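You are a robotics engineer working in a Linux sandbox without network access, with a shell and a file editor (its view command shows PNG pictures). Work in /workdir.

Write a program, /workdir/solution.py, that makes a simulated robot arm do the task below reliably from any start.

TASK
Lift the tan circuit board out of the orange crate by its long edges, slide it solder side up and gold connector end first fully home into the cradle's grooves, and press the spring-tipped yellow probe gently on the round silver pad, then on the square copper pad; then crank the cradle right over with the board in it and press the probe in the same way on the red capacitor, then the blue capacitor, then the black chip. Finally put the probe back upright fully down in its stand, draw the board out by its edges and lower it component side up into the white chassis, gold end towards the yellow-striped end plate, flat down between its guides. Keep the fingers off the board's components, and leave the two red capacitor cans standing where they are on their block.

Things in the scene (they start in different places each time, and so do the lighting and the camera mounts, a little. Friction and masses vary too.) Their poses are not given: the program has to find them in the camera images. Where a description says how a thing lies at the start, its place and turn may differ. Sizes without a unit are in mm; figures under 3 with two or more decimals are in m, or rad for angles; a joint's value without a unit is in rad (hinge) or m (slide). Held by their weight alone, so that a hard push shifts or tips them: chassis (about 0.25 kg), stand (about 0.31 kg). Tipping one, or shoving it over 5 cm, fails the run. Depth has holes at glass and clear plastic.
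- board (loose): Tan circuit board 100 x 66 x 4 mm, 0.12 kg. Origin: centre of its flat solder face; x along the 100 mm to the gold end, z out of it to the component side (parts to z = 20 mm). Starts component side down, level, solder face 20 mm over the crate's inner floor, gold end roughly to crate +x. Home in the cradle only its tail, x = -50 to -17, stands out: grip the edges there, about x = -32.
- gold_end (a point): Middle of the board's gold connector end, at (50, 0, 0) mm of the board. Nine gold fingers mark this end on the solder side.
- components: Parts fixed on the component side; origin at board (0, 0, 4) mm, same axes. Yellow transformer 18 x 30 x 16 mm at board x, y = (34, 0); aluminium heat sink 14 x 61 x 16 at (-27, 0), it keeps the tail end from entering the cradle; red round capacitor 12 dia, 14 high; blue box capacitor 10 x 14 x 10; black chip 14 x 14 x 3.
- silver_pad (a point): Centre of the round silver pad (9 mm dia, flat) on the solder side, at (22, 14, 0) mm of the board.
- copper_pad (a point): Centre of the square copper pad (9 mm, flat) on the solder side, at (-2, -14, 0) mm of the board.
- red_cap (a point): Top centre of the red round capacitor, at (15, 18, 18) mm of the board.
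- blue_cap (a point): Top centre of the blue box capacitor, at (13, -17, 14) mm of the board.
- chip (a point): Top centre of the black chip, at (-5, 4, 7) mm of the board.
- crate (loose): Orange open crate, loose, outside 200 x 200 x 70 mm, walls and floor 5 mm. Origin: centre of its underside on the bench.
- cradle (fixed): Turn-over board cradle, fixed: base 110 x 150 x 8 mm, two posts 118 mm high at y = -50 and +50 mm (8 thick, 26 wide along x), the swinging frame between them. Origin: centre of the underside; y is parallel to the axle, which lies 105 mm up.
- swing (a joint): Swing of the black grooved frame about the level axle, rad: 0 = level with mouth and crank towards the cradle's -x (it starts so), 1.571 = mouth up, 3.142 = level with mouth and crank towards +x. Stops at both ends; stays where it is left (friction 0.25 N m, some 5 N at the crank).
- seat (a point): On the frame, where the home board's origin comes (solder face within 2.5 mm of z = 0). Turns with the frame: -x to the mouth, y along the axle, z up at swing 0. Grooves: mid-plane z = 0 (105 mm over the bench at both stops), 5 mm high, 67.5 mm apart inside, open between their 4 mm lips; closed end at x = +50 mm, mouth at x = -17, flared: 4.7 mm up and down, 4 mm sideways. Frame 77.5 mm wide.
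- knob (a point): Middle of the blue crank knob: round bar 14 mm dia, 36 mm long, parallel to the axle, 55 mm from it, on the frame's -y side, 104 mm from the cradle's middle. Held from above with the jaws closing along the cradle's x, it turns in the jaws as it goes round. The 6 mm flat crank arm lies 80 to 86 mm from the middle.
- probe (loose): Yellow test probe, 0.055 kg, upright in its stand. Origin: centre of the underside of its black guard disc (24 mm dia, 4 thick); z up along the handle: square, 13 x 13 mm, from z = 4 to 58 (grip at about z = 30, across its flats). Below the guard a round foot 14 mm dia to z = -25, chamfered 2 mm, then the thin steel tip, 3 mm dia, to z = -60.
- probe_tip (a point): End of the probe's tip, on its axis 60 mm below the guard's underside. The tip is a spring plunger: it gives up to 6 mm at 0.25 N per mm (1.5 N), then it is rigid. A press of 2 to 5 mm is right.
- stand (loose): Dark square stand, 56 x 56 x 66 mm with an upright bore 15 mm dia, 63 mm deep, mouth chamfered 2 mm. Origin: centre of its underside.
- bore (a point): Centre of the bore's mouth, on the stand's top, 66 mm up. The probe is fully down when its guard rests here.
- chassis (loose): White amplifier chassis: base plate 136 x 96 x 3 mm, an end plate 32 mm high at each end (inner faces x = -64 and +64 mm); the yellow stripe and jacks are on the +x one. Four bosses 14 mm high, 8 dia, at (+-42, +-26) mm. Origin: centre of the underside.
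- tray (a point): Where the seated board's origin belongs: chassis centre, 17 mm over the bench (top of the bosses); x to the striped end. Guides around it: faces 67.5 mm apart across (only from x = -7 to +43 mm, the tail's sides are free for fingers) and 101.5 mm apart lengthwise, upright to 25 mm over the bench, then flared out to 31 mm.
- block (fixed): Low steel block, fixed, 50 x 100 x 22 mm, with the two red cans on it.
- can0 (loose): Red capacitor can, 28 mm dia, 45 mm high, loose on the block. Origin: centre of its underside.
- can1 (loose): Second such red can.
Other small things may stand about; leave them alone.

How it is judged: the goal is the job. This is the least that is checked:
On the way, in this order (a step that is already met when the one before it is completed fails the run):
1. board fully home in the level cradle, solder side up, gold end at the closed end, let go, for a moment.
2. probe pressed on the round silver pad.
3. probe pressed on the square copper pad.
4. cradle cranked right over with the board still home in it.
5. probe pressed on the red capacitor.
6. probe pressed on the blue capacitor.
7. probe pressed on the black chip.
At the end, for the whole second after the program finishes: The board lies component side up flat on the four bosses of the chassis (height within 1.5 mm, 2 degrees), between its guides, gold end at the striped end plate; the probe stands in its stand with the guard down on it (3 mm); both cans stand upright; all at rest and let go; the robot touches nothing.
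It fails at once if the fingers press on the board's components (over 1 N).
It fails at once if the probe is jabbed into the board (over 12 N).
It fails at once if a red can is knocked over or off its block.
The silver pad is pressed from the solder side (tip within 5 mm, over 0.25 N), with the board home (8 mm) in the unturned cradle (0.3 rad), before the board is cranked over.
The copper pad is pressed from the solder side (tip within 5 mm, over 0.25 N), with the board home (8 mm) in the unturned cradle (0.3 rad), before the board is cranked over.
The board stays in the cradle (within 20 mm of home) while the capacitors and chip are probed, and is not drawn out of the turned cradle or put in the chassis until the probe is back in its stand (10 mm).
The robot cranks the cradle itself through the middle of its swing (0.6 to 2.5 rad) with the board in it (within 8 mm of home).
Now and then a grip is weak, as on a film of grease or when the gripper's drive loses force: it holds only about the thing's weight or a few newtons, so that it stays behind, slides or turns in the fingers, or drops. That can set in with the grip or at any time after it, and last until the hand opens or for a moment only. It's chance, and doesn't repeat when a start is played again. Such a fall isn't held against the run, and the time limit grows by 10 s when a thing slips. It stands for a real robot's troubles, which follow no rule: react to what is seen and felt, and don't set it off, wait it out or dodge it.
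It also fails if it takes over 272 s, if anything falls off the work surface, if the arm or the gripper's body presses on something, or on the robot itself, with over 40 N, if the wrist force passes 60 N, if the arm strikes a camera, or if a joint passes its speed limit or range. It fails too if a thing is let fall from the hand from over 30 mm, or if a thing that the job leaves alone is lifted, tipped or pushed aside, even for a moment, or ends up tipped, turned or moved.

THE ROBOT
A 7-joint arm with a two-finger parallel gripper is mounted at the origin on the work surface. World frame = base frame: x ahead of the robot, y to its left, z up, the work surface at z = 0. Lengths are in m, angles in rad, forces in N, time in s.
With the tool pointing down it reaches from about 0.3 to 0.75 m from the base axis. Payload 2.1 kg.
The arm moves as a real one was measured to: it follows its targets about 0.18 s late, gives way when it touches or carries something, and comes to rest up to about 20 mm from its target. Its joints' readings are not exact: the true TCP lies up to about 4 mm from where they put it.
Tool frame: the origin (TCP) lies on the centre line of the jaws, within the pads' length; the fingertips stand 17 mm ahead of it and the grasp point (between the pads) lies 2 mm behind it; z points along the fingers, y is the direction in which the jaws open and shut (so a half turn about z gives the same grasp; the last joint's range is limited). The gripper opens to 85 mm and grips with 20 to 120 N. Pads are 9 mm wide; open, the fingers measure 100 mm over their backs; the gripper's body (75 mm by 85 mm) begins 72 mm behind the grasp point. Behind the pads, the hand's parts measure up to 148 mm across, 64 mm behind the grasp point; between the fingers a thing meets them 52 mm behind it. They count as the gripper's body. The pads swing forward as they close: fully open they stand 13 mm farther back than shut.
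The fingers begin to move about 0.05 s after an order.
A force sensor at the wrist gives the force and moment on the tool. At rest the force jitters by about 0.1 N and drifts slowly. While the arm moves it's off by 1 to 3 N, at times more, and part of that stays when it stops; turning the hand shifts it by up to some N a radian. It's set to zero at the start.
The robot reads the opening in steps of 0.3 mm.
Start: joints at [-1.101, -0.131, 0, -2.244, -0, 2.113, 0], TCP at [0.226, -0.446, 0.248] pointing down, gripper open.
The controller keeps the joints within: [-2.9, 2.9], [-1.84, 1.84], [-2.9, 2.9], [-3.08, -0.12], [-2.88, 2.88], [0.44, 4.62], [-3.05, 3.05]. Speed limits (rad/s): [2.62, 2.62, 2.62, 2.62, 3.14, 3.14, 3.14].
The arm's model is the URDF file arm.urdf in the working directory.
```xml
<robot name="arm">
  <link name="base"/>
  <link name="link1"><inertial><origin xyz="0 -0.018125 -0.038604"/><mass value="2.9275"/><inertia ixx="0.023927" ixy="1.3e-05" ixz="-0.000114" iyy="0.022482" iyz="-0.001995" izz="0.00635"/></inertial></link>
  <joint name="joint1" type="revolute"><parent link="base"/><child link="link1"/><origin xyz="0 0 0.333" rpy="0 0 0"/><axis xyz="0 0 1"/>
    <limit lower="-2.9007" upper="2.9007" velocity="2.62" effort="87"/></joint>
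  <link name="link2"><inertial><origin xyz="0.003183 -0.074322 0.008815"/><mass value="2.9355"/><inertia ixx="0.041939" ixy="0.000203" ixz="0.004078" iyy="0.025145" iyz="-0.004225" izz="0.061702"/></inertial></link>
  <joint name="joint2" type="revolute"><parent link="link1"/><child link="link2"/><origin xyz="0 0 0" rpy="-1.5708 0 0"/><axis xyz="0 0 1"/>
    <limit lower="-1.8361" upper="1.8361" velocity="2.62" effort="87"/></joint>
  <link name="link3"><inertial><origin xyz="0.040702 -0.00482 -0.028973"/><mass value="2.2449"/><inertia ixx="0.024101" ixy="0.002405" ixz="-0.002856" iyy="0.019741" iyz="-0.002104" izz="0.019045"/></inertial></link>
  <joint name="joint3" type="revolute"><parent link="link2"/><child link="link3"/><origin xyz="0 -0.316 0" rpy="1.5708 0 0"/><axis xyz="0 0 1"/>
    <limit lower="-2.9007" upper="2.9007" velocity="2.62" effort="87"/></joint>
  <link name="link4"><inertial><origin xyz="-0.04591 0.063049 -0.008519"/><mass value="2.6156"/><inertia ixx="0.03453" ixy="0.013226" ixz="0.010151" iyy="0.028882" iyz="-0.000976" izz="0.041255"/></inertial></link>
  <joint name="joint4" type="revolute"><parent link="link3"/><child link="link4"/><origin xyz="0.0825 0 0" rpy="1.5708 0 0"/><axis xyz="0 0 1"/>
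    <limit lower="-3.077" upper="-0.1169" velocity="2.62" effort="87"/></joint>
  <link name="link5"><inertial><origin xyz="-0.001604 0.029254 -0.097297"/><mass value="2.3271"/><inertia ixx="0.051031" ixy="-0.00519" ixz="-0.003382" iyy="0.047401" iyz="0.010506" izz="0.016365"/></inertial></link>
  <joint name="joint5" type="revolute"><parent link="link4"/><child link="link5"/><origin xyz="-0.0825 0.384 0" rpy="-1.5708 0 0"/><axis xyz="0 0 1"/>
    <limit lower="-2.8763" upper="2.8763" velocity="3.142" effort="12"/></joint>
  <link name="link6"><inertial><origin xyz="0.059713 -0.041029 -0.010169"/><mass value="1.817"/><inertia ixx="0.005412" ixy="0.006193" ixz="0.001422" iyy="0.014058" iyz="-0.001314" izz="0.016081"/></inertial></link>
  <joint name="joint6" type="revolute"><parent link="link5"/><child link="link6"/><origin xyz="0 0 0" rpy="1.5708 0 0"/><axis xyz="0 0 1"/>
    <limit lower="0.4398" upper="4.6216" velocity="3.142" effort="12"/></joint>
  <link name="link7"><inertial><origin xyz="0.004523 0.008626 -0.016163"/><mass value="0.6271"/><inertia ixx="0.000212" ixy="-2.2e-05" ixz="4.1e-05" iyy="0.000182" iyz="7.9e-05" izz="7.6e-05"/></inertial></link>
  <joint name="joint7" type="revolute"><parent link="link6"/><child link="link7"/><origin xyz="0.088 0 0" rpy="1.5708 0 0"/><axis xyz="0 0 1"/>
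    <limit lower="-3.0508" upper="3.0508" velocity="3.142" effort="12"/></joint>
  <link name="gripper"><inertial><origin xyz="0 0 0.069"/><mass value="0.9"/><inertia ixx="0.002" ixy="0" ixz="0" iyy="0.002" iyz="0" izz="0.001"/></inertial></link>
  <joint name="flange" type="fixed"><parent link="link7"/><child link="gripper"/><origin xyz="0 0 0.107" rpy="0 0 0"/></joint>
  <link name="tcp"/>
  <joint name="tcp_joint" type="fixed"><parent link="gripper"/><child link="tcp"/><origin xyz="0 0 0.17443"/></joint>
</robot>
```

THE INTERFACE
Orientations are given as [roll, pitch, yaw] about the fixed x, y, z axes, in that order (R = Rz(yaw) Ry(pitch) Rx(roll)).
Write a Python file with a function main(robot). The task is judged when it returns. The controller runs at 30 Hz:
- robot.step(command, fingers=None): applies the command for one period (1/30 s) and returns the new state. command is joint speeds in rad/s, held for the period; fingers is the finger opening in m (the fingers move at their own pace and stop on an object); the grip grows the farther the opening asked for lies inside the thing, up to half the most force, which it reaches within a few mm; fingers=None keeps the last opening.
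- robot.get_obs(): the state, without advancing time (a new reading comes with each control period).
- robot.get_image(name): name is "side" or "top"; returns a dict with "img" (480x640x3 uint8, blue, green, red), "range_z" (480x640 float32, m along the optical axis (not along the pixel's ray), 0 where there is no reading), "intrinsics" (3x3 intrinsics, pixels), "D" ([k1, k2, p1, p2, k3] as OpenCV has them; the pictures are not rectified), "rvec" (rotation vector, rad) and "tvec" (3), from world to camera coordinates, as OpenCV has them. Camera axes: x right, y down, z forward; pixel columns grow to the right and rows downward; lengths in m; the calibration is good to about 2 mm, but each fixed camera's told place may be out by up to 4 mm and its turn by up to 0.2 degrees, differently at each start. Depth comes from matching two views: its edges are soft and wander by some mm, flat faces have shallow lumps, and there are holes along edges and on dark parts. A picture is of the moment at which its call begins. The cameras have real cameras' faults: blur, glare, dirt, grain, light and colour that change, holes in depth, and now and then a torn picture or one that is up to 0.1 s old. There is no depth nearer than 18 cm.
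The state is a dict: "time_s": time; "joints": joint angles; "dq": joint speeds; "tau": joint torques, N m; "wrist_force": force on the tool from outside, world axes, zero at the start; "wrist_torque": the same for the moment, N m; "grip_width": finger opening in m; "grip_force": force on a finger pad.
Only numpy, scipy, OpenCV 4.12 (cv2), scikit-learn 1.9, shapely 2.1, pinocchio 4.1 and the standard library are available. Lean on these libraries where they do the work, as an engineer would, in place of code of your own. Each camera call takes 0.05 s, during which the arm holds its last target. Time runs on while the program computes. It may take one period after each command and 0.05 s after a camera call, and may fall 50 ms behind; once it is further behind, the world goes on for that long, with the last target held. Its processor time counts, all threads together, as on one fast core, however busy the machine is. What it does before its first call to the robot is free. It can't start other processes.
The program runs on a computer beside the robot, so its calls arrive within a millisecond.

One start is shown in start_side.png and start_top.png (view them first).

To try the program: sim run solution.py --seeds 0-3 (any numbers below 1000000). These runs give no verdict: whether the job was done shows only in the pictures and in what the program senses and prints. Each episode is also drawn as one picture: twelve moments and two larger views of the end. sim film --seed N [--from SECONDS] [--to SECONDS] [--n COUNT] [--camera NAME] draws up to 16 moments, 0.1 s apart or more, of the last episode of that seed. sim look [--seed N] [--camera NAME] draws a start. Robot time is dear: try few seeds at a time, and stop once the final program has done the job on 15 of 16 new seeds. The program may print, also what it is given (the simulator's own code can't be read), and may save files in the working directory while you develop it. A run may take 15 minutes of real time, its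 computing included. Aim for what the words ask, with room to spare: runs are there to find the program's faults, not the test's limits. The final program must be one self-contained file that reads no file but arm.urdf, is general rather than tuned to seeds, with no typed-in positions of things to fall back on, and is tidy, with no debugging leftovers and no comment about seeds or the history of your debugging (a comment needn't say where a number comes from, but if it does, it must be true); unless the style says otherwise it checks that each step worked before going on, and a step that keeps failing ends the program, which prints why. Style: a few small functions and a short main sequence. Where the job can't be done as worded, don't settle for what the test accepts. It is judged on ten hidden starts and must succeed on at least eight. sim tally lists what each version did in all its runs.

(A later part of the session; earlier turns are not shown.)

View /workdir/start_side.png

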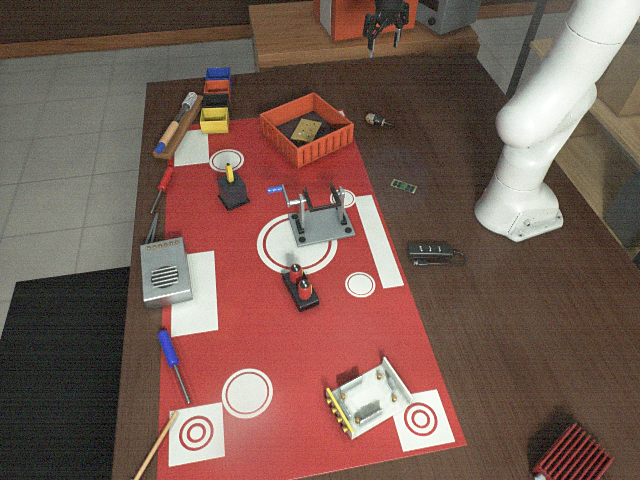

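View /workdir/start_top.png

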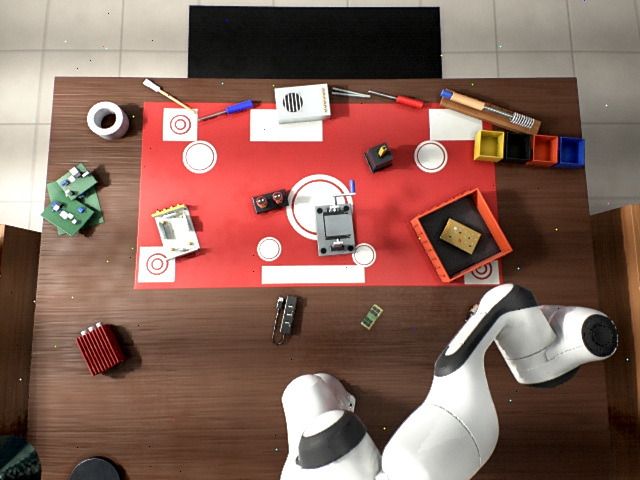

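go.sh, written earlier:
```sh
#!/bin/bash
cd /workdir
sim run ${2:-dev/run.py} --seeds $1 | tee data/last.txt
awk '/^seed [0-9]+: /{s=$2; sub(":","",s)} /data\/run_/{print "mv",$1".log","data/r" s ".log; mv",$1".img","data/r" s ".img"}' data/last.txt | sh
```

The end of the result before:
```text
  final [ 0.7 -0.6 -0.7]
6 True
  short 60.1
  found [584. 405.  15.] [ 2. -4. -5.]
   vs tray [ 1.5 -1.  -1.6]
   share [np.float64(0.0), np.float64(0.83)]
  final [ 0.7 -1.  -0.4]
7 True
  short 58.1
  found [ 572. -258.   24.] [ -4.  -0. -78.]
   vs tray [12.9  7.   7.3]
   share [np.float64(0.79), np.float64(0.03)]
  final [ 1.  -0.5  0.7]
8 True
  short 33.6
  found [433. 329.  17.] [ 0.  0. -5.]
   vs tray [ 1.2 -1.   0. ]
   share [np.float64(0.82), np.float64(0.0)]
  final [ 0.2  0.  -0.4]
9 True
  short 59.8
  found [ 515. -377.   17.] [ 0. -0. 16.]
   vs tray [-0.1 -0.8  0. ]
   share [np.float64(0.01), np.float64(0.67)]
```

```bash
cd /workdir; python3 - <<'E'
import sys; sys.path.insert(0,'dev'); from ed import Ed
e=Ed()
e.rep('''def spot(grid, parts, span):
    """Rough pose of a shape in the height map; its yaw repeats after `span` degrees."""''','''def spot(grid, parts, span, first=0):
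    """Rough pose of a shape in the height map, for yaws over `span` degrees from `first`."""''')
e.rep("np.arange(0, span, 6)","np.arange(first, first + span, 6)")
e.rep('''        for side, tan, turns in ((True, [PLATE], (0, np.pi)), (False, TAN_AROUND_HEAT_SINK, (0,))):
            place = spot(grid, tan, 360 / len(turns))
''','''        for side, quarter in product((True, False), range(4)):
            place = spot(grid, [PLATE] if side else TAN_AROUND_HEAT_SINK, 90, 90 * quarter)
''')
e.rep('''            for turn in turns:
                yield True, lying(place @ pose(yaw=turn), floor, side)
                yield False, lying(slope @ pose(yaw=turn), -20 if side else -8, side)
''','''            yield True, lying(place, floor, side)
            yield False, lying(slope, -20 if side else -8, side)
''')
e.save()
r=Ed('dev/run.py')
r.rep("def main(robot):\n",'''FAULTS=[]; STOP=[None]
class Stop(Exception): pass
class Faulty:
    """FAULTS: (function, nth call, delay, pad force, seconds)"""
    def __init__(s,r): s.r=r; s.on=None; s.o=r.get_obs(); s.lost=0
    def get_obs(s): return s.r.get_obs()
    def get_image(s,n): return s.r.get_image(n)
    def step(s,c,f=None):
        t=s.o['time_s']
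        if s.on and t>s.on[0]:
            t0,F,dur,w=s.on; s.lost=s.lost+1 if s.o['grip_force']<.02 else 0
            if t>t0+dur or f>w or s.lost>12: s.on=None; S.print('fault off')
            else:
                if F>0: w+=np.clip((s.o['grip_force']-F)*2e-5,-5e-5,5e-5)*(t>t0+.25); s.on[3]=w
                f=w
        s.o=s.r.step(c,f); return s.o
def hook(R,name,nth,delay,F,dur):
    fn=getattr(S,name); n=[0]
    def w(*a,**k):
        n[0]+=1
        if n[0]==nth:
            if F is None: raise Stop()
            base=.066 if R.o['grip_width']>.04 else .013
            R.on=[R.o['time_s']+delay,F,dur,base-F*(.7e-4 if base>.04 else .3e-4)]; S.print('fault armed',name)
        return fn(*a,**k)
    setattr(S,name,w)
def main(robot):
    if FAULTS:
        robot=Faulty(robot)
        for f in FAULTS: hook(robot,*f)
''')
r.rep("    except Exception:","    except Stop: pass\n    except Exception:")
r.save()
E
python3 dev/fin2.py 6 7 8 9 | grep -A1 found
cat > dev/f1.py <<'E'
import sys; sys.dont_write_bytecode=True; sys.path.insert(0,'/workdir/dev')
import run; run.FAULTS+=[('carry_board',1,.5,2.5,99),('carry_board',2,3.3,.4,99),('probe',1,0,None,0)]
main=run.main
E
dev/go.sh 10-11 dev/f1.py
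```

```text
  found [584. 405.  17.] [ 0.  0. -7.]
   vs tray [ 0.6 -0.5  0. ]
--
  found [ 562. -269.   17.] [ 0. -0. 14.]
   vs tray [ 0.6 -1.6  0. ]
--
  found [433. 329.  17.] [ 0.  0. -5.]
   vs tray [ 1.2 -1.   0. ]
--
  found [ 515. -377.   17.] [ 0. -0. 16.]
   vs tray [-0.1 -0.8  0. ]
seed 10: ran (65.49 s, 3.74 s of it while the program computed)
  peaks (forces smoothed over 0.04 s; joint_speed as a share of its limit): {'wrist_N': 17.9, 'joint_speed': 0.49}
  printed:
      15.3 offset [ 0.1  1.  -1.1]
      23.4   grip [ 0.8 -0.  -1.2]
      24.0 fault armed carry_board
      25.2 fault off
      26.3   held [12.8  2.4 -0.  -0.7] 0.0
      26.3 Again: the board moved in the fingers
      28.6   short -1.5
      28.6   found [ 523. -388.    5.] [  0.   0. -51.]
      47.2   knob top 112.38398204493973
      54.0   grip [ 4.   4.4 -7.5]
      54.6 fault armed carry_board
      56.9   held [ -5.9 -17.7   0.1  -0.4] 0.25
      56.9 Again: the board moved in the fingers
      58.6 fault off
      64.2 Stopped: the hand met an obstacle at [ 0.472 -0.342  0.033]
    data/run_1712261
seed 11: ran (136.62 s, 11.26 s of it while the program computed)
  peaks (forces smoothed over 0.04 s; joint_speed as a share of its limit): {'wrist_N': 23.88, 'joint_speed': 0.54}
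  printed:
      14.4 offset [-8.3  2.  -1.3]
      21.9   weak 39.495915840379894
      23.3   grip [ 1.5 -1.2 -2.5]
      23.8 fault armed carry_board
      28.8   held [-3.9 -0.4 -0.1 -0.2] 0.12
      28.8 Again: the board moved in the fingers
      37.5 fault off
      41.2   short 26.3
      41.2   found [ 346. -380.   25.] [180.   0. -83.]
      50.4   weak 2.8175897151231766
      51.7   grip [ 0.7 -0.7 -1.4]
      52.3 fault armed carry_board
      56.3 fault off
      57.2   held [-2.4 10.8  0.2 -0.7] 0.0
      57.2 Again: the board moved in the fingers
      60.9   short 7.8
      60.9   found [ 300. -400.    5.] [   0.    0. -165.]
      79.6   knob top 112.3246258520474
      87.5   grip [-1.1 -6.7 -6.8]
      91.3   held [ 1.7 -2.7  0.6 -1.4] 0.41
      93.9   held [  4.5 -14.4  -0.    1. ] 0.32
      93.9 Again: the board moved in the fingers
     105.3   short 29.2
     105.3   found [ 345. -388.    5.] [  0.   0. -86.]
     116.0   weak 39.06909119909696
     117.4   grip [-1.9  3.  -6.8]
     119.7   held [-7.3  5.7  0.8  1.3] 0.28
     119.7 Again: the board moved in the fingers
     132.4   short 29.1
     132.4   found [ 347. -380.    5.] [ 0. -0. 97.]
     132.4 Stopped: the board keeps slipping
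    WEAK 24.4-37.5 force 2.5
    data/run_2531646
seed 10 drawn, picture: /workdir/pics/film_48_10.png
seed 11 drawn, picture: /workdir/pics/film_48_11.png
2 run
```

```bash
cd /workdir; python3 dev/pl.py 11 82 125; cat > dev/lk2.py <<'E'
import sys,pickle,cv2,numpy as np
o=[]
for seed in sys.argv[1:]:
  for l in pickle.load(open(f'data/r{seed}.img','rb')):
    if l['by']=='see_held_board': P=l['hand'][:,3]-[0,0,.02,0]
    elif l['by']=='look_twice' and l['name']=='top': P=pickle.load(open(f'data/r{seed}.log','rb'))[1]['crate_spot'][:,3]
    else: continue
    p=l['K']@(l['T']@P)[:3]; c=p[:2]/p[2]
    im=cv2.resize(cv2.getRectSubPix(l['img'],(96,96),tuple(c)),None,fx=4,fy=4,interpolation=cv2.INTER_CUBIC); cv2.putText(im,'%s %.1f'%(seed,l['t']),(4,16),0,.55,(0,255,0),2); o.append(im)
while len(o)%5: o.append(o[0]*0)
cv2.imwrite('pics/t.png',np.vstack([np.hstack(o[i:i+5]) for i in range(0,len(o),5)]))
E
python3 dev/lk2.py 10 11
```

View /workdir/pics/t.png

View /workdir/pics/p.png

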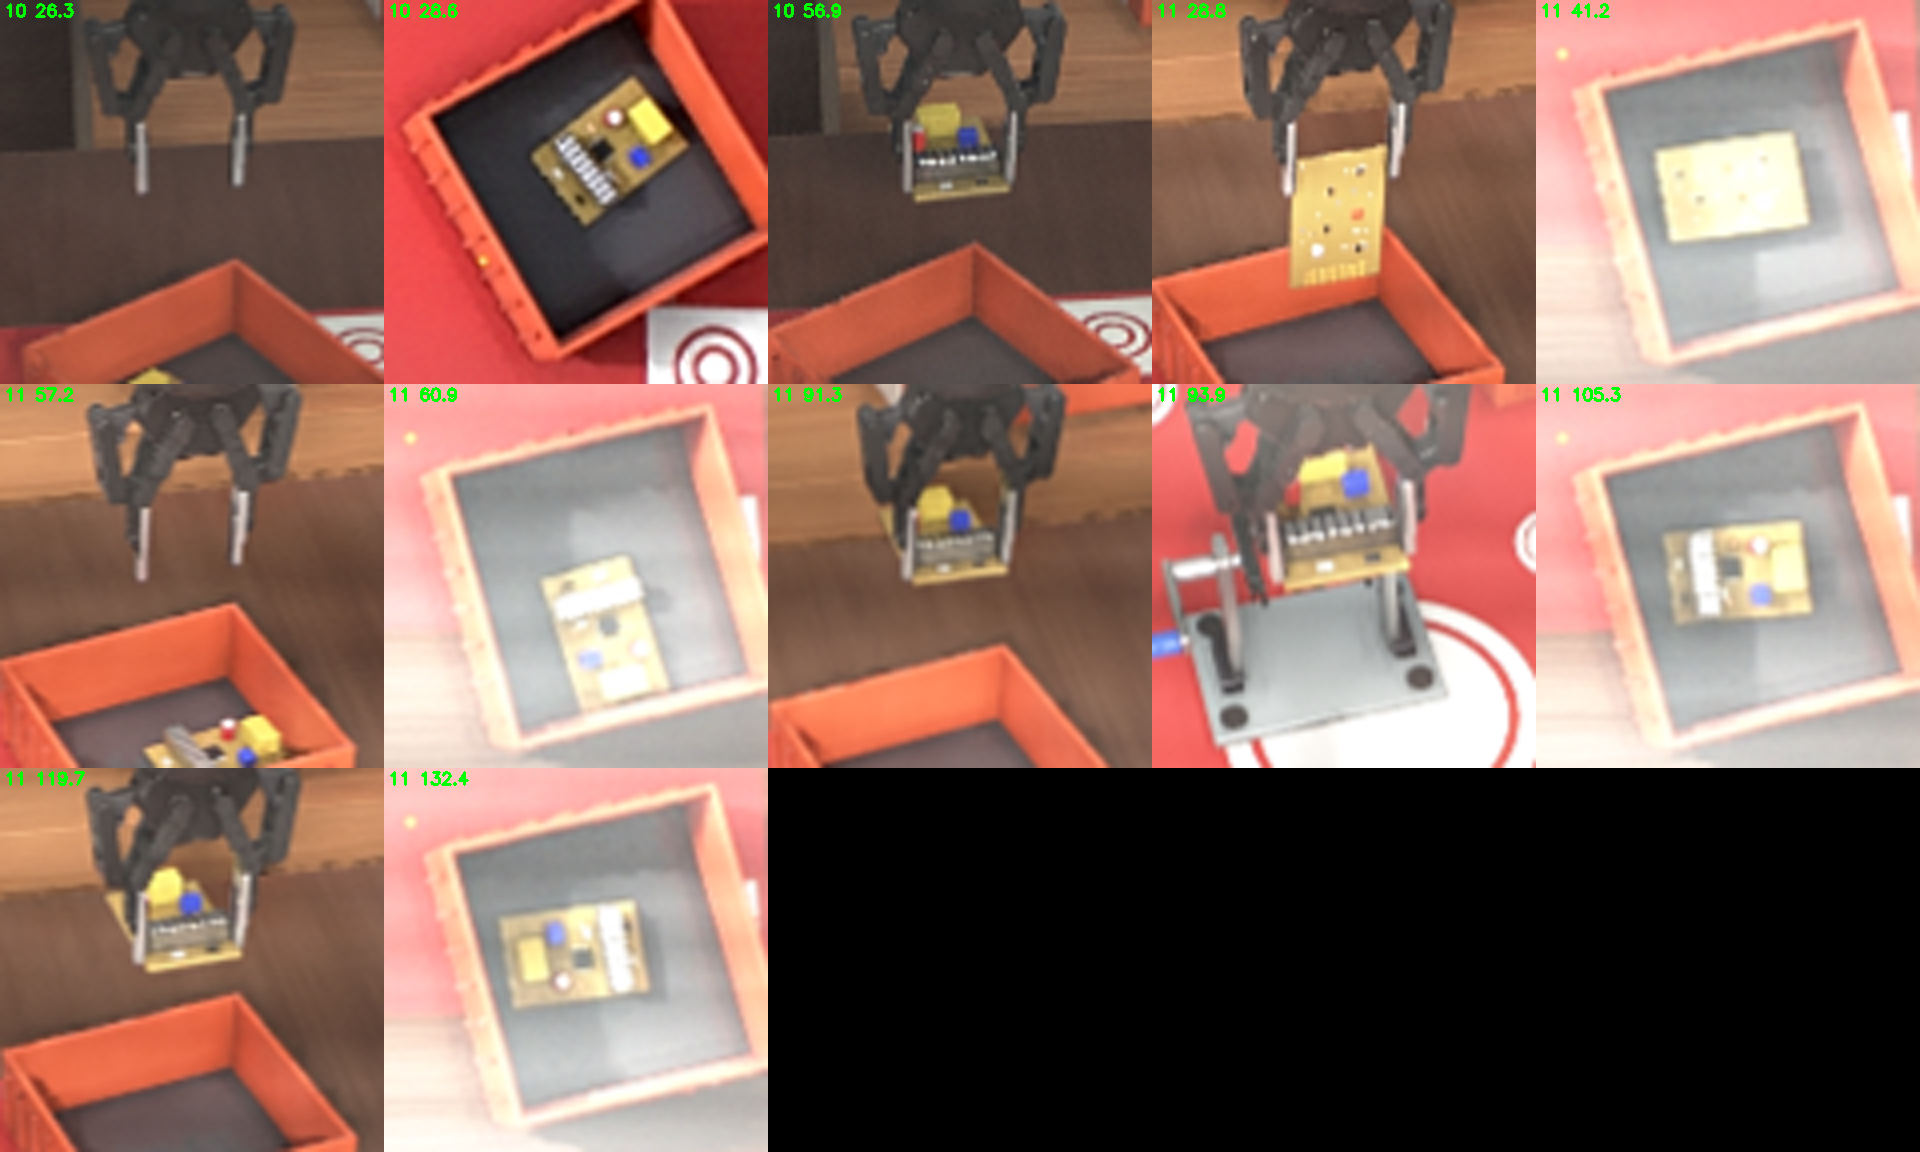

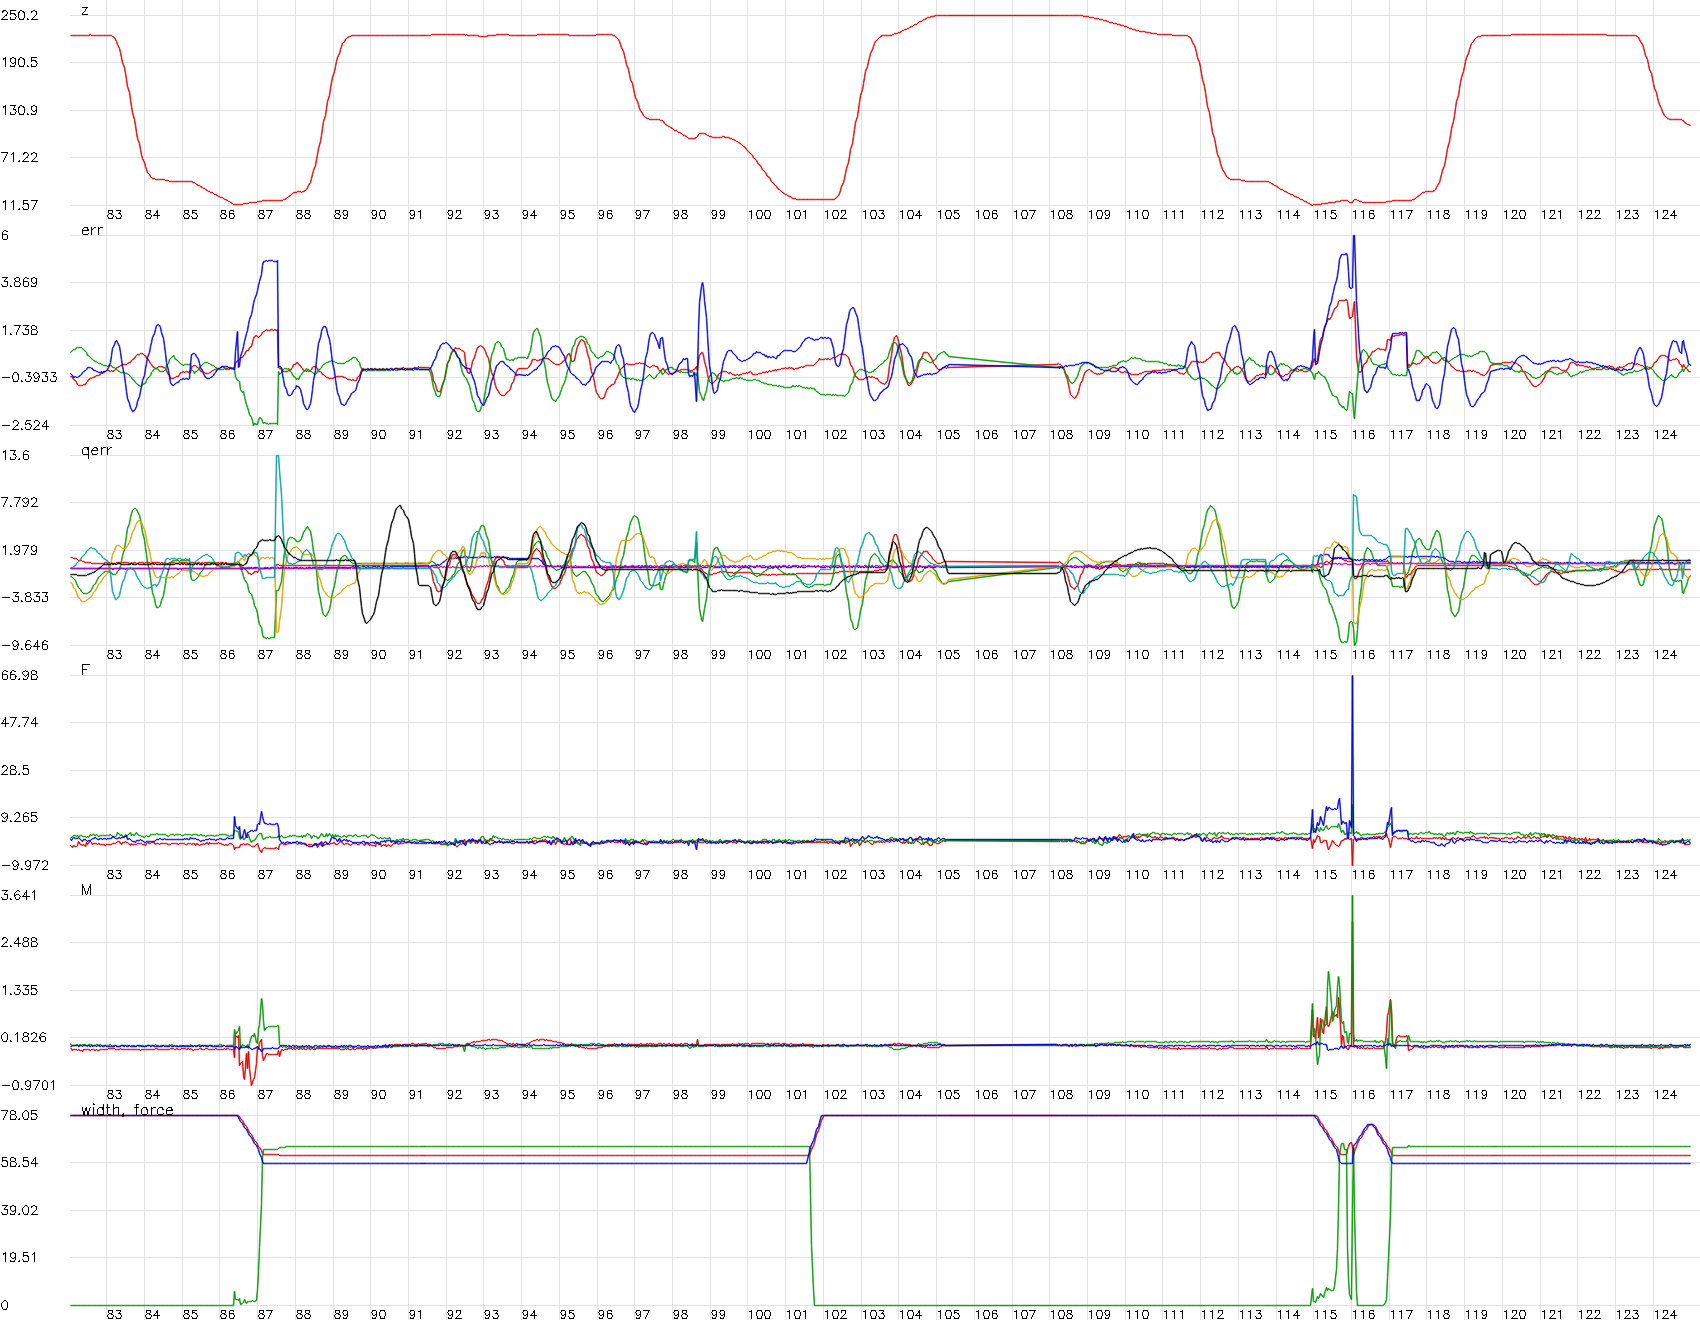

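```bash
cd /workdir; python3 - <<'E'
import sys; sys.path.insert(0,'dev'); from ed import Ed
e=Ed()
e.rep('''BOARD_RELIEF =''','''CRATE_RIM = [apply(pose(yaw=k * np.pi / 2), box(-100, 100, 95, 100, 69, 70)) for k in range(4)]
CRATE_RELIEF = [apply(pose(yaw=k * np.pi / 2), box(-102, 102, 88, 102, 0, 62)) for k in range(4)]
BOARD_RELIEF =''')
e.rep('''        self.crate_spot = pose(*self.board[:2, 3], yaw=heading(self.board))
''','''        self.crate = locate([top], CRATE_RIM, spot(grid, CRATE_RELIEF, 90))
''')
e.rep("np.linalg.norm((place - self.crate_spot)[:2, 3]) < 0.1)","np.linalg.norm((place - self.crate)[:2, 3]) < 0.1)")
e.rep('''        raise Slipped("the fingers did not get down beside the board")
    arm.settle()
''','''        raise Slipped("the fingers did not get down beside the board")
    if met is not None or arm.goal[2] < 13 * MM:
        arm.shift(5 * MM * UP)  # the fingertips are on the floor and will swing forward as they close
    arm.settle()
''')
e.rep("met = arm.feel(hand[:3, 2], 32 * MM, 0.025, 3.0)","met = arm.feel(hand[:3, 2], (32 + 6 * flat) * MM, 0.015 if flat else 0.025, 3.0)")
e.rep("    if met is not None or arm.goal[2] < 13 * MM:","    if met is not None:")
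e.rep("    arm.opening = BOARD_OPEN\n","    flat = hand[2, 3] < 16 * MM\n    arm.opening = BOARD_OPEN\n")
e.rep('''    arm.held = inv(hand @ pose(z=apply(inv(hand), arm.position())[2])) @ board
''','''    along, _, lower = apply(inv(hand), arm.position())
    arm.held = inv(hand @ pose(along, 0, lower)) @ board
''')
e.between("def lay_down","def push_home",'''def roll_down(arm, scene, droop):
    """Roll the held board down about its gold end until it lies in the crate, and let go.

    The fingers act as a hinge. From a droop of a quarter turn this lays down a board that hangs in them;
    from half a turn it turns a level board over."""
    board, length = arm.pose() @ arm.held, (50 - TAIL) * MM
    over = droop > 2
    axis = nearest(heading(scene.crate), heading(board), np.pi / 2)
    yaw = arm.goal[5] + axis - heading(board)
    forward = np.array([np.cos(axis), np.sin(axis), 0]) * (-1 if over else 1)
    components = (18 if solder_up(board) != over else -18) * MM
    hinge = at(arm.held, TAIL, 0, 2)[2]

    def path(share):
        angle = (1 - share) * droop
        sin, cos = np.sin(angle), np.cos(angle)
        height = max(length * sin + 2 * MM * abs(cos), (length - 7 * MM) * sin + components * cos) - 3 * MM * sin
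        gold_end = 20 * MM - 40 * MM * np.clip(3 * angle / np.pi - 2, 0, 1)
        position = scene.crate[:3, 3] + (gold_end - length * cos) * forward
        return as_goal(down(position + (CRATE_FLOOR * MM + max(height + hinge, 13 * MM)) * UP, yaw))

    arm.over(pose(*path(0)))
    arm.go(moved(pose(*path(0)), 22 * MM * UP))
    if arm.empty():
        return
    if arm.feel(-UP, 28 * MM, 0.02, 3.0) is not None:
        arm.opening = BOARD_LOOSE
        arm.wait(0.3, soft=True)
        print("  loose", arm.obs["grip_force"])
    miss = arm.goal - path(0)
    arm.follow(lambda share: path(share) + (1 - share) * miss, 2.2 * droop, limit=15, soft=True)
    arm.relax()
    arm.release(BOARD_OPEN)


def face_up(arm, scene, solder_side):
    """Turn a board over that has fallen with the wrong side up."""
    if solder_up(scene.board) != solder_side:
        lift_board(arm, scene.board, scene.board)
        roll_down(arm, scene, np.pi)
        arm.park()
        scene.find_board()
    if solder_up(scene.board) != solder_side:
        raise Slipped("the board lies with the wrong side up")


''')
e.rep("BOARD_OPEN, BOARD_SHUT = 78 * MM, 58 * MM","BOARD_OPEN, BOARD_LOOSE, BOARD_SHUT = 78 * MM, 65.5 * MM, 58 * MM")
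e.between("def load(","    if scene.in_grooves():\n        grip_board(arm, scene.board, scene.tray())",'''def load(arm, scene):
    """Get the board home in the cradle."""
    if scene.in_grooves():
        short = -apply(inv(scene.seat()), scene.board[:3, 3])[0]
        if short > 2.5 * MM:
            grip_board(arm, scene.board, scene.seat())
            push_home(arm, scene, short)
        return
    face_up(arm, scene, solder_up(scene.seat()))
    mouth = moved(scene.seat() @ pose(-DRAW), 0.5 * MM * UP)
    lift_board(arm, scene.board, mouth)
    hand = carry_board(arm, scene, mouth)
    arm.go(moved(hand, 25 * MM * UP))
    arm.go(hand, 0.04)
    arm.settle()
    push_home(arm, scene, DRAW)


def turn_over(arm, scene):
    """Crank the cradle over and end with the board still home in it."""
    load(arm, scene)
    crank(arm, scene, np.pi)
    scene.check_home()


def fit_into_chassis(arm, scene):
    face_up(arm, scene, solder_side=False)
''')
e.rep("            lay_down(arm, scene)\n","            roll_down(arm, scene, np.pi / 2)\n")
e.rep("def handle_board(arm, scene, step, *args):","def handle_board(arm, scene, step):")
e.rep("step(arm, scene, *args)","step(arm, scene)")
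e.rep("turn_board, 0.0)","load)"); e.rep("turn_board, np.pi)","turn_over)")
e.save()
E
sed -i "s/'crate_spot'/'crate'/" dev/lk2.py
cat > dev/cr.py <<'E'
import sys; sys.path.insert(0,'dev'); from sc import *; from ov import draw; from solution import *
from multiprocessing import Pool
def f(i):
    sc=Scene(R(i)); return draw(sc.look('top',5),[(CRATE_RIM,sc.crate)],sc.crate[:3,3]+.05*UP,2,55)
if __name__=='__main__':
    o=Pool(4).map(f,range(32)); cv2.imwrite('pics/t.png',np.vstack([np.hstack(o[i:i+8]) for i in range(0,32,8)]))
E
OMP_NUM_THREADS=1 python3 dev/cr.py
```

View /workdir/pics/t.png

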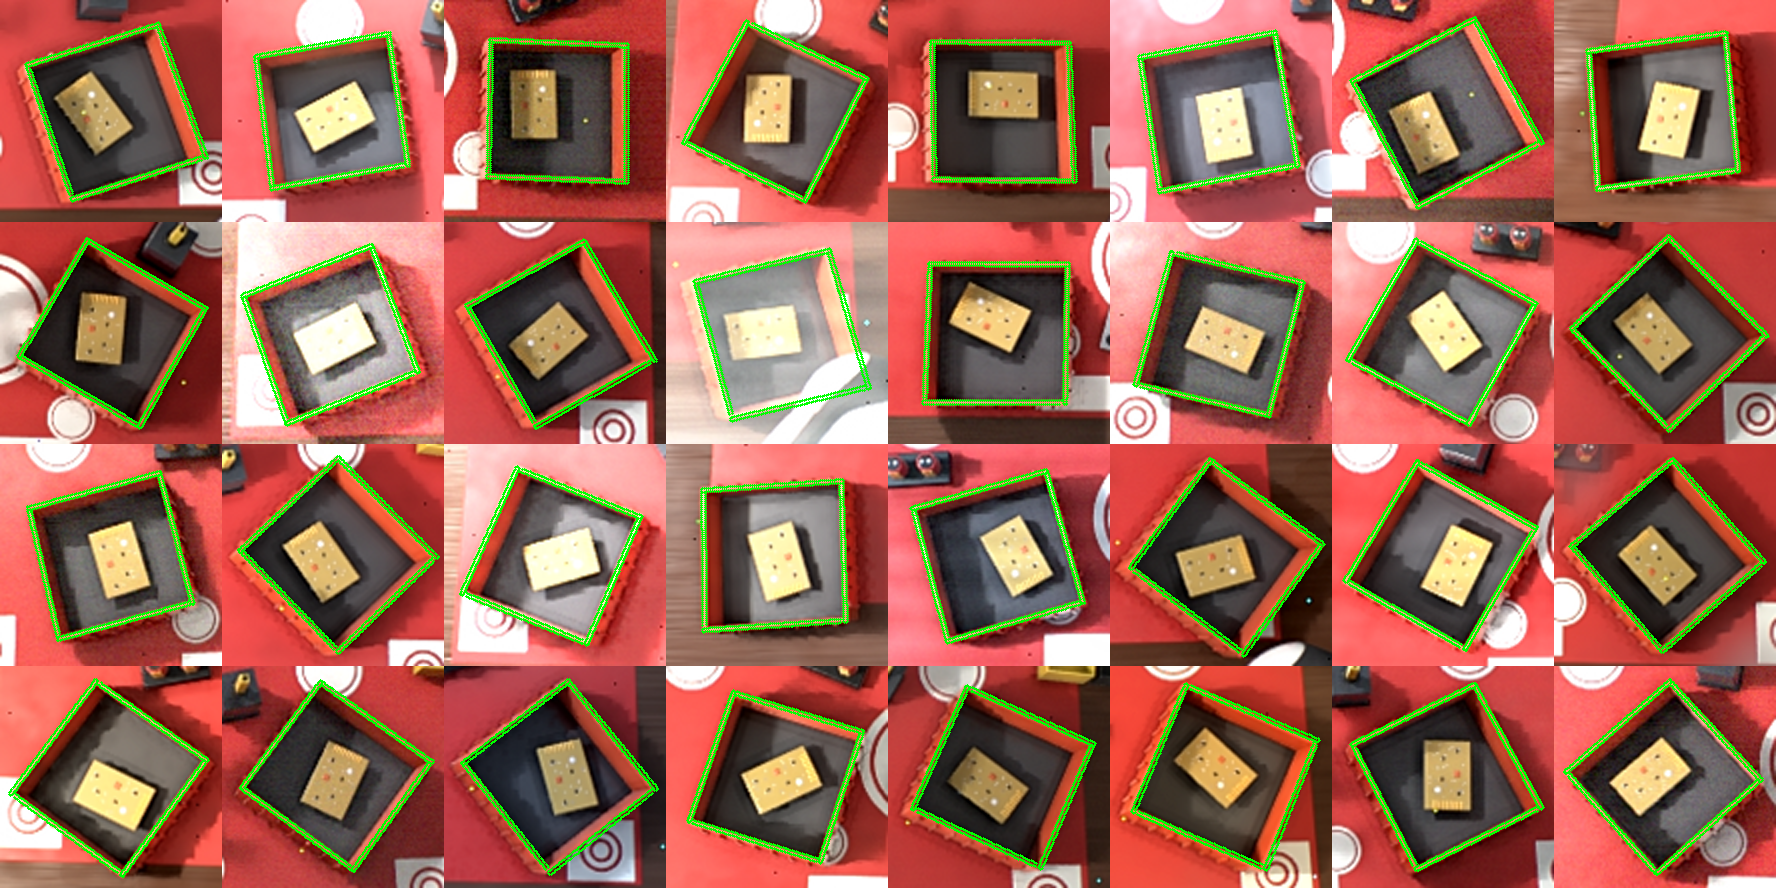

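```bash
cd /workdir; cat > dev/f2.py <<'E'
import sys; sys.dont_write_bytecode=True; sys.path.insert(0,'/workdir/dev')
import run; S=run.S
def m(robot):
    arm=S.Arm(robot); arm.park(); sc=S.Scene(robot); S.calibrate(arm,sc)
    S.face_up(arm,sc,False); S.handle_board(arm,sc,S.load)
S.main=m
main=run.main
E
dev/go.sh 12-13 dev/f2.py; python3 dev/pl.py 12 18 999;  sim film --seed 12 --from 24 --to 35 --n 12
```

View /workdir/pics/p.png

```text
seed 12: ran (47.29 s, 3.94 s of it while the program computed)
  peaks (forces smoothed over 0.04 s; joint_speed as a share of its limit): {'wrist_N': 7.0, 'joint_speed': 0.55}
  printed:
      14.7 offset [-0.9  3.7 -0.8]
      23.6   grip [ 0.7  0.6 -1.3]
      29.6   loose 5.916850715875626
      42.9   short 39.3
      42.9   found [429. 325.  25.] [180.   0.  91.]
    ain(robot)
             ~~~~~~^^^^^^^
      File "/workdir/dev/f2.py", line 5, in m
        S.face_up(arm,sc,False); S.handle_board(arm,sc,S.load)
        ~~~~~~~~~^^^^^^^^^^^^^^
      File "/workdir/solution.py", line 864, in face_up
        raise Slipped("the board lies with the wrong side up")
    solution.Slipped: the board lies with the wrong side up
    
    data/run_145493
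seed 13: ran (47.88 s, 3.97 s of it while the program computed)
  peaks (forces smoothed over 0.04 s; joint_speed as a share of its limit): {'wrist_N': 6.67, 'joint_speed': 0.64}
  printed:
      15.1 offset [ 0.6  2.7 -1.2]
      23.2   weak 7.92303666472435
      24.5   grip [-1.1 -0.6 -1.9]
      30.4   loose 5.880473926663399
      43.5   short 32.3
      43.5   found [479. 250.  25.] [ 180.    0. -103.]
    ain(robot)
             ~~~~~~^^^^^^^
      File "/workdir/dev/f2.py", line 5, in m
        S.face_up(arm,sc,False); S.handle_board(arm,sc,S.load)
        ~~~~~~~~~^^^^^^^^^^^^^^
      File "/workdir/solution.py", line 864, in face_up
        raise Slipped("the board lies with the wrong side up")
    solution.Slipped: the board lies with the wrong side up
    
    data/run_1636929
seed 12 drawn, picture: /workdir/pics/film_50_12.png
seed 13 drawn, picture: /workdir/pics/film_50_13.png
2 run
picture: /workdir/pics/part_0_12.png
```

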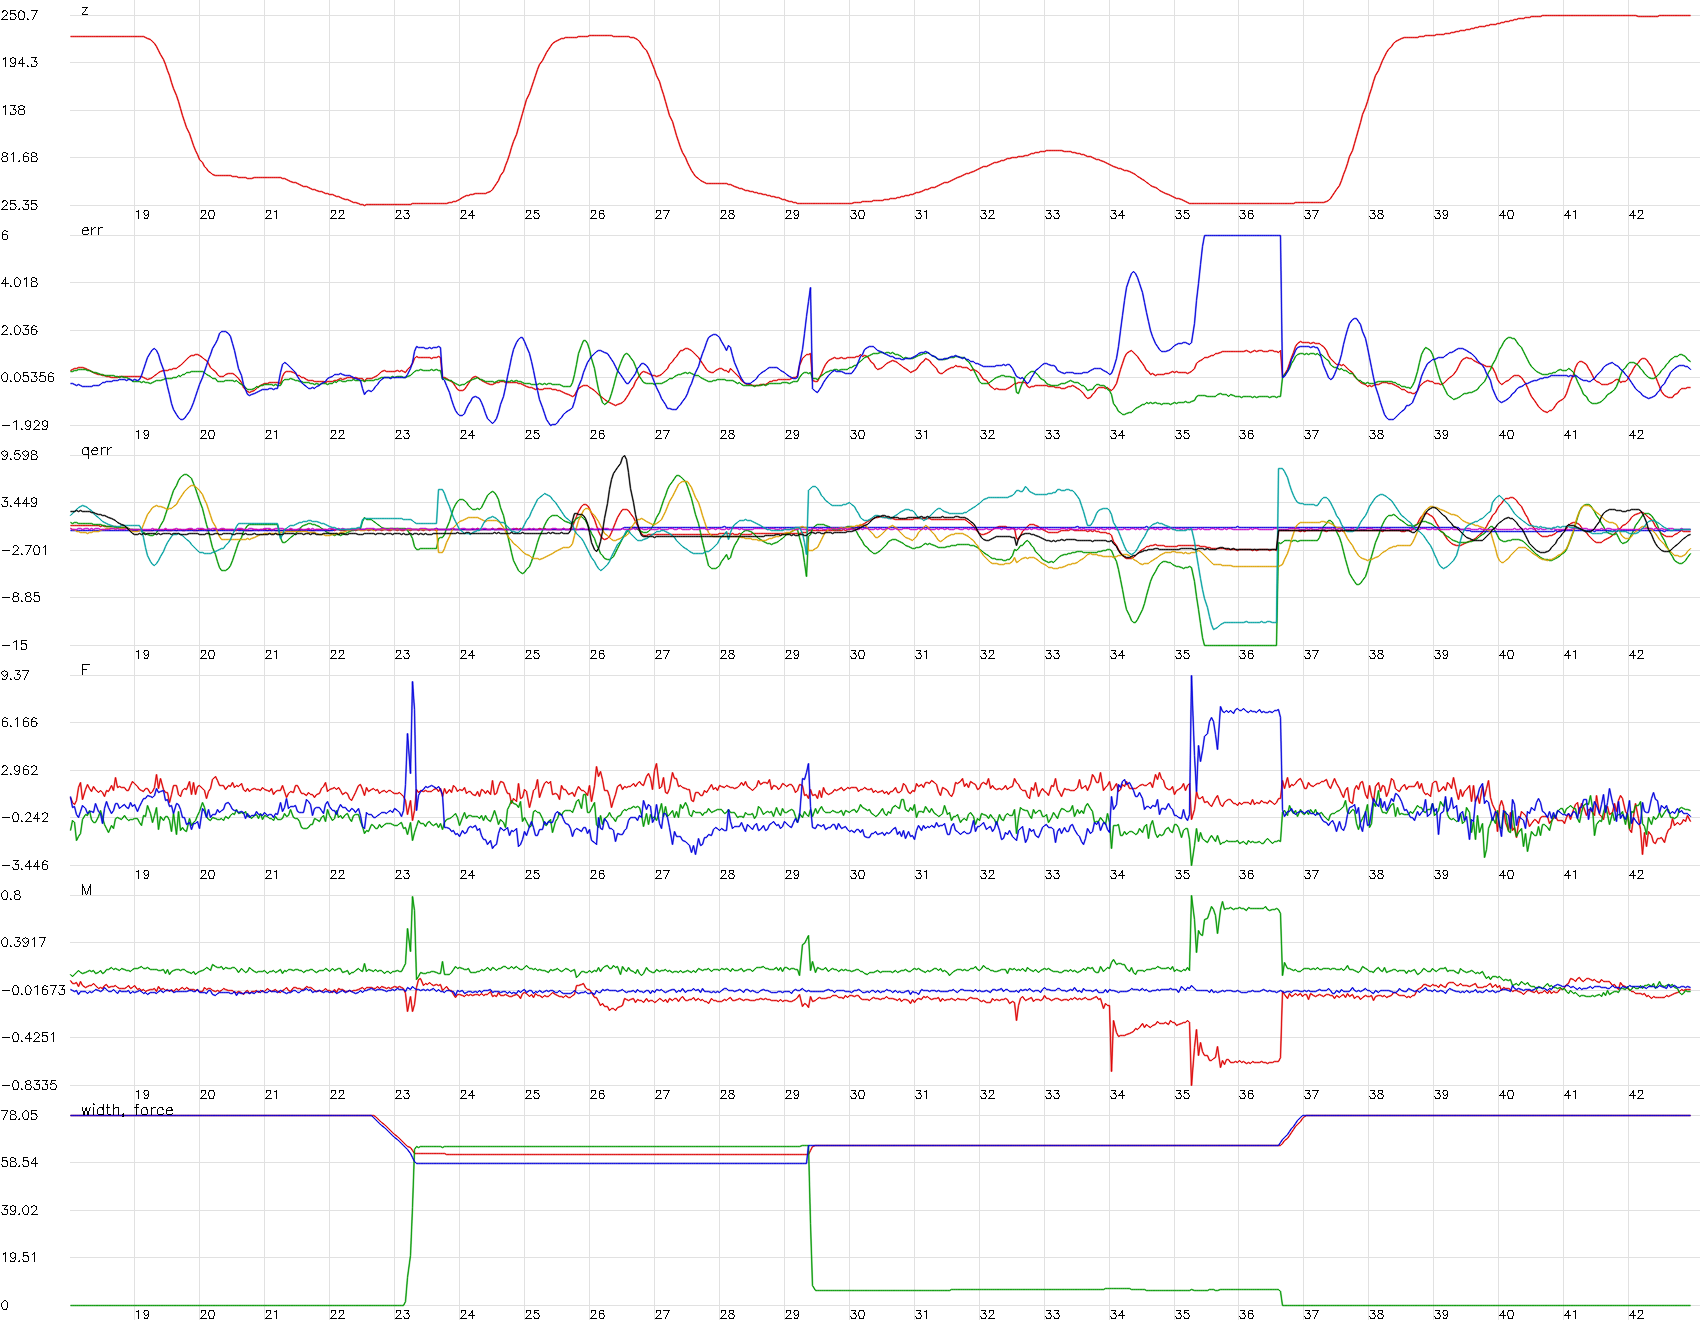

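```bash
cd /workdir; python3 - <<'E'
import sys; sys.path.insert(0,'dev'); from ed import Ed
e=Ed()
e.between("    def path(share):\n        angle = (1 - share) * droop","    arm.over(pose(*path(0)))",'''    def path(share):
        angle = (1 - share) * droop
        sin, cos = np.sin(angle), np.cos(angle)
        height = max(length * sin + 2 * MM * abs(cos), (length - 7 * MM) * sin + components * cos) - 3 * MM * sin ** 4
        gold_end = np.interp(np.degrees(angle), [110, 180], [20, -20]) * MM
        # On the way up its weight alone no longer turns the board beyond about 45 degrees, so the hand leans with it.
        lean = np.interp(np.degrees(angle), [60, 105, 140], [0, 0.6, 0]) * over
        position = (scene.crate[:3, 3] + (gold_end - length * cos) * forward
                    + (CRATE_FLOOR * MM + max(height, 13 * MM - hinge)) * UP)
        return as_goal(twist(np.r_[position, lean * np.cross(forward, UP)]) @ down(hinge * UP, yaw))

''')
e.rep("65.5 * MM","65.65 * MM")
e.rep("2.2 * droop, limit=15","2.8 * droop, limit=12")
e.save()
E
dev/go.sh 12 dev/f2.py; python3 dev/pl.py 12 27 999
```

View /workdir/pics/p.png

```text
seed 12: ran (49.48 s, 4.1 s of it while the program computed)
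  peaks (forces smoothed over 0.04 s; joint_speed as a share of its limit): {'wrist_N': 7.15, 'joint_speed': 0.55}
  printed:
      14.8 offset [-0.9  3.6 -0.8]
      23.8   grip [ 0.7  0.6 -1.3]
      29.8   loose 4.123887419700623
      45.0   short 39.6
      45.0   found [429. 325.  25.] [180.   0.  91.]
    ain(robot)
             ~~~~~~^^^^^^^
      File "/workdir/dev/f2.py", line 5, in m
        S.face_up(arm,sc,False); S.handle_board(arm,sc,S.load)
        ~~~~~~~~~^^^^^^^^^^^^^^
      File "/workdir/solution.py", line 867, in face_up
        raise Slipped("the board lies with the wrong side up")
    solution.Slipped: the board lies with the wrong side up
    
    data/run_145493
seed 12 drawn, picture: /workdir/pics/film_51_12.png
1 run
```

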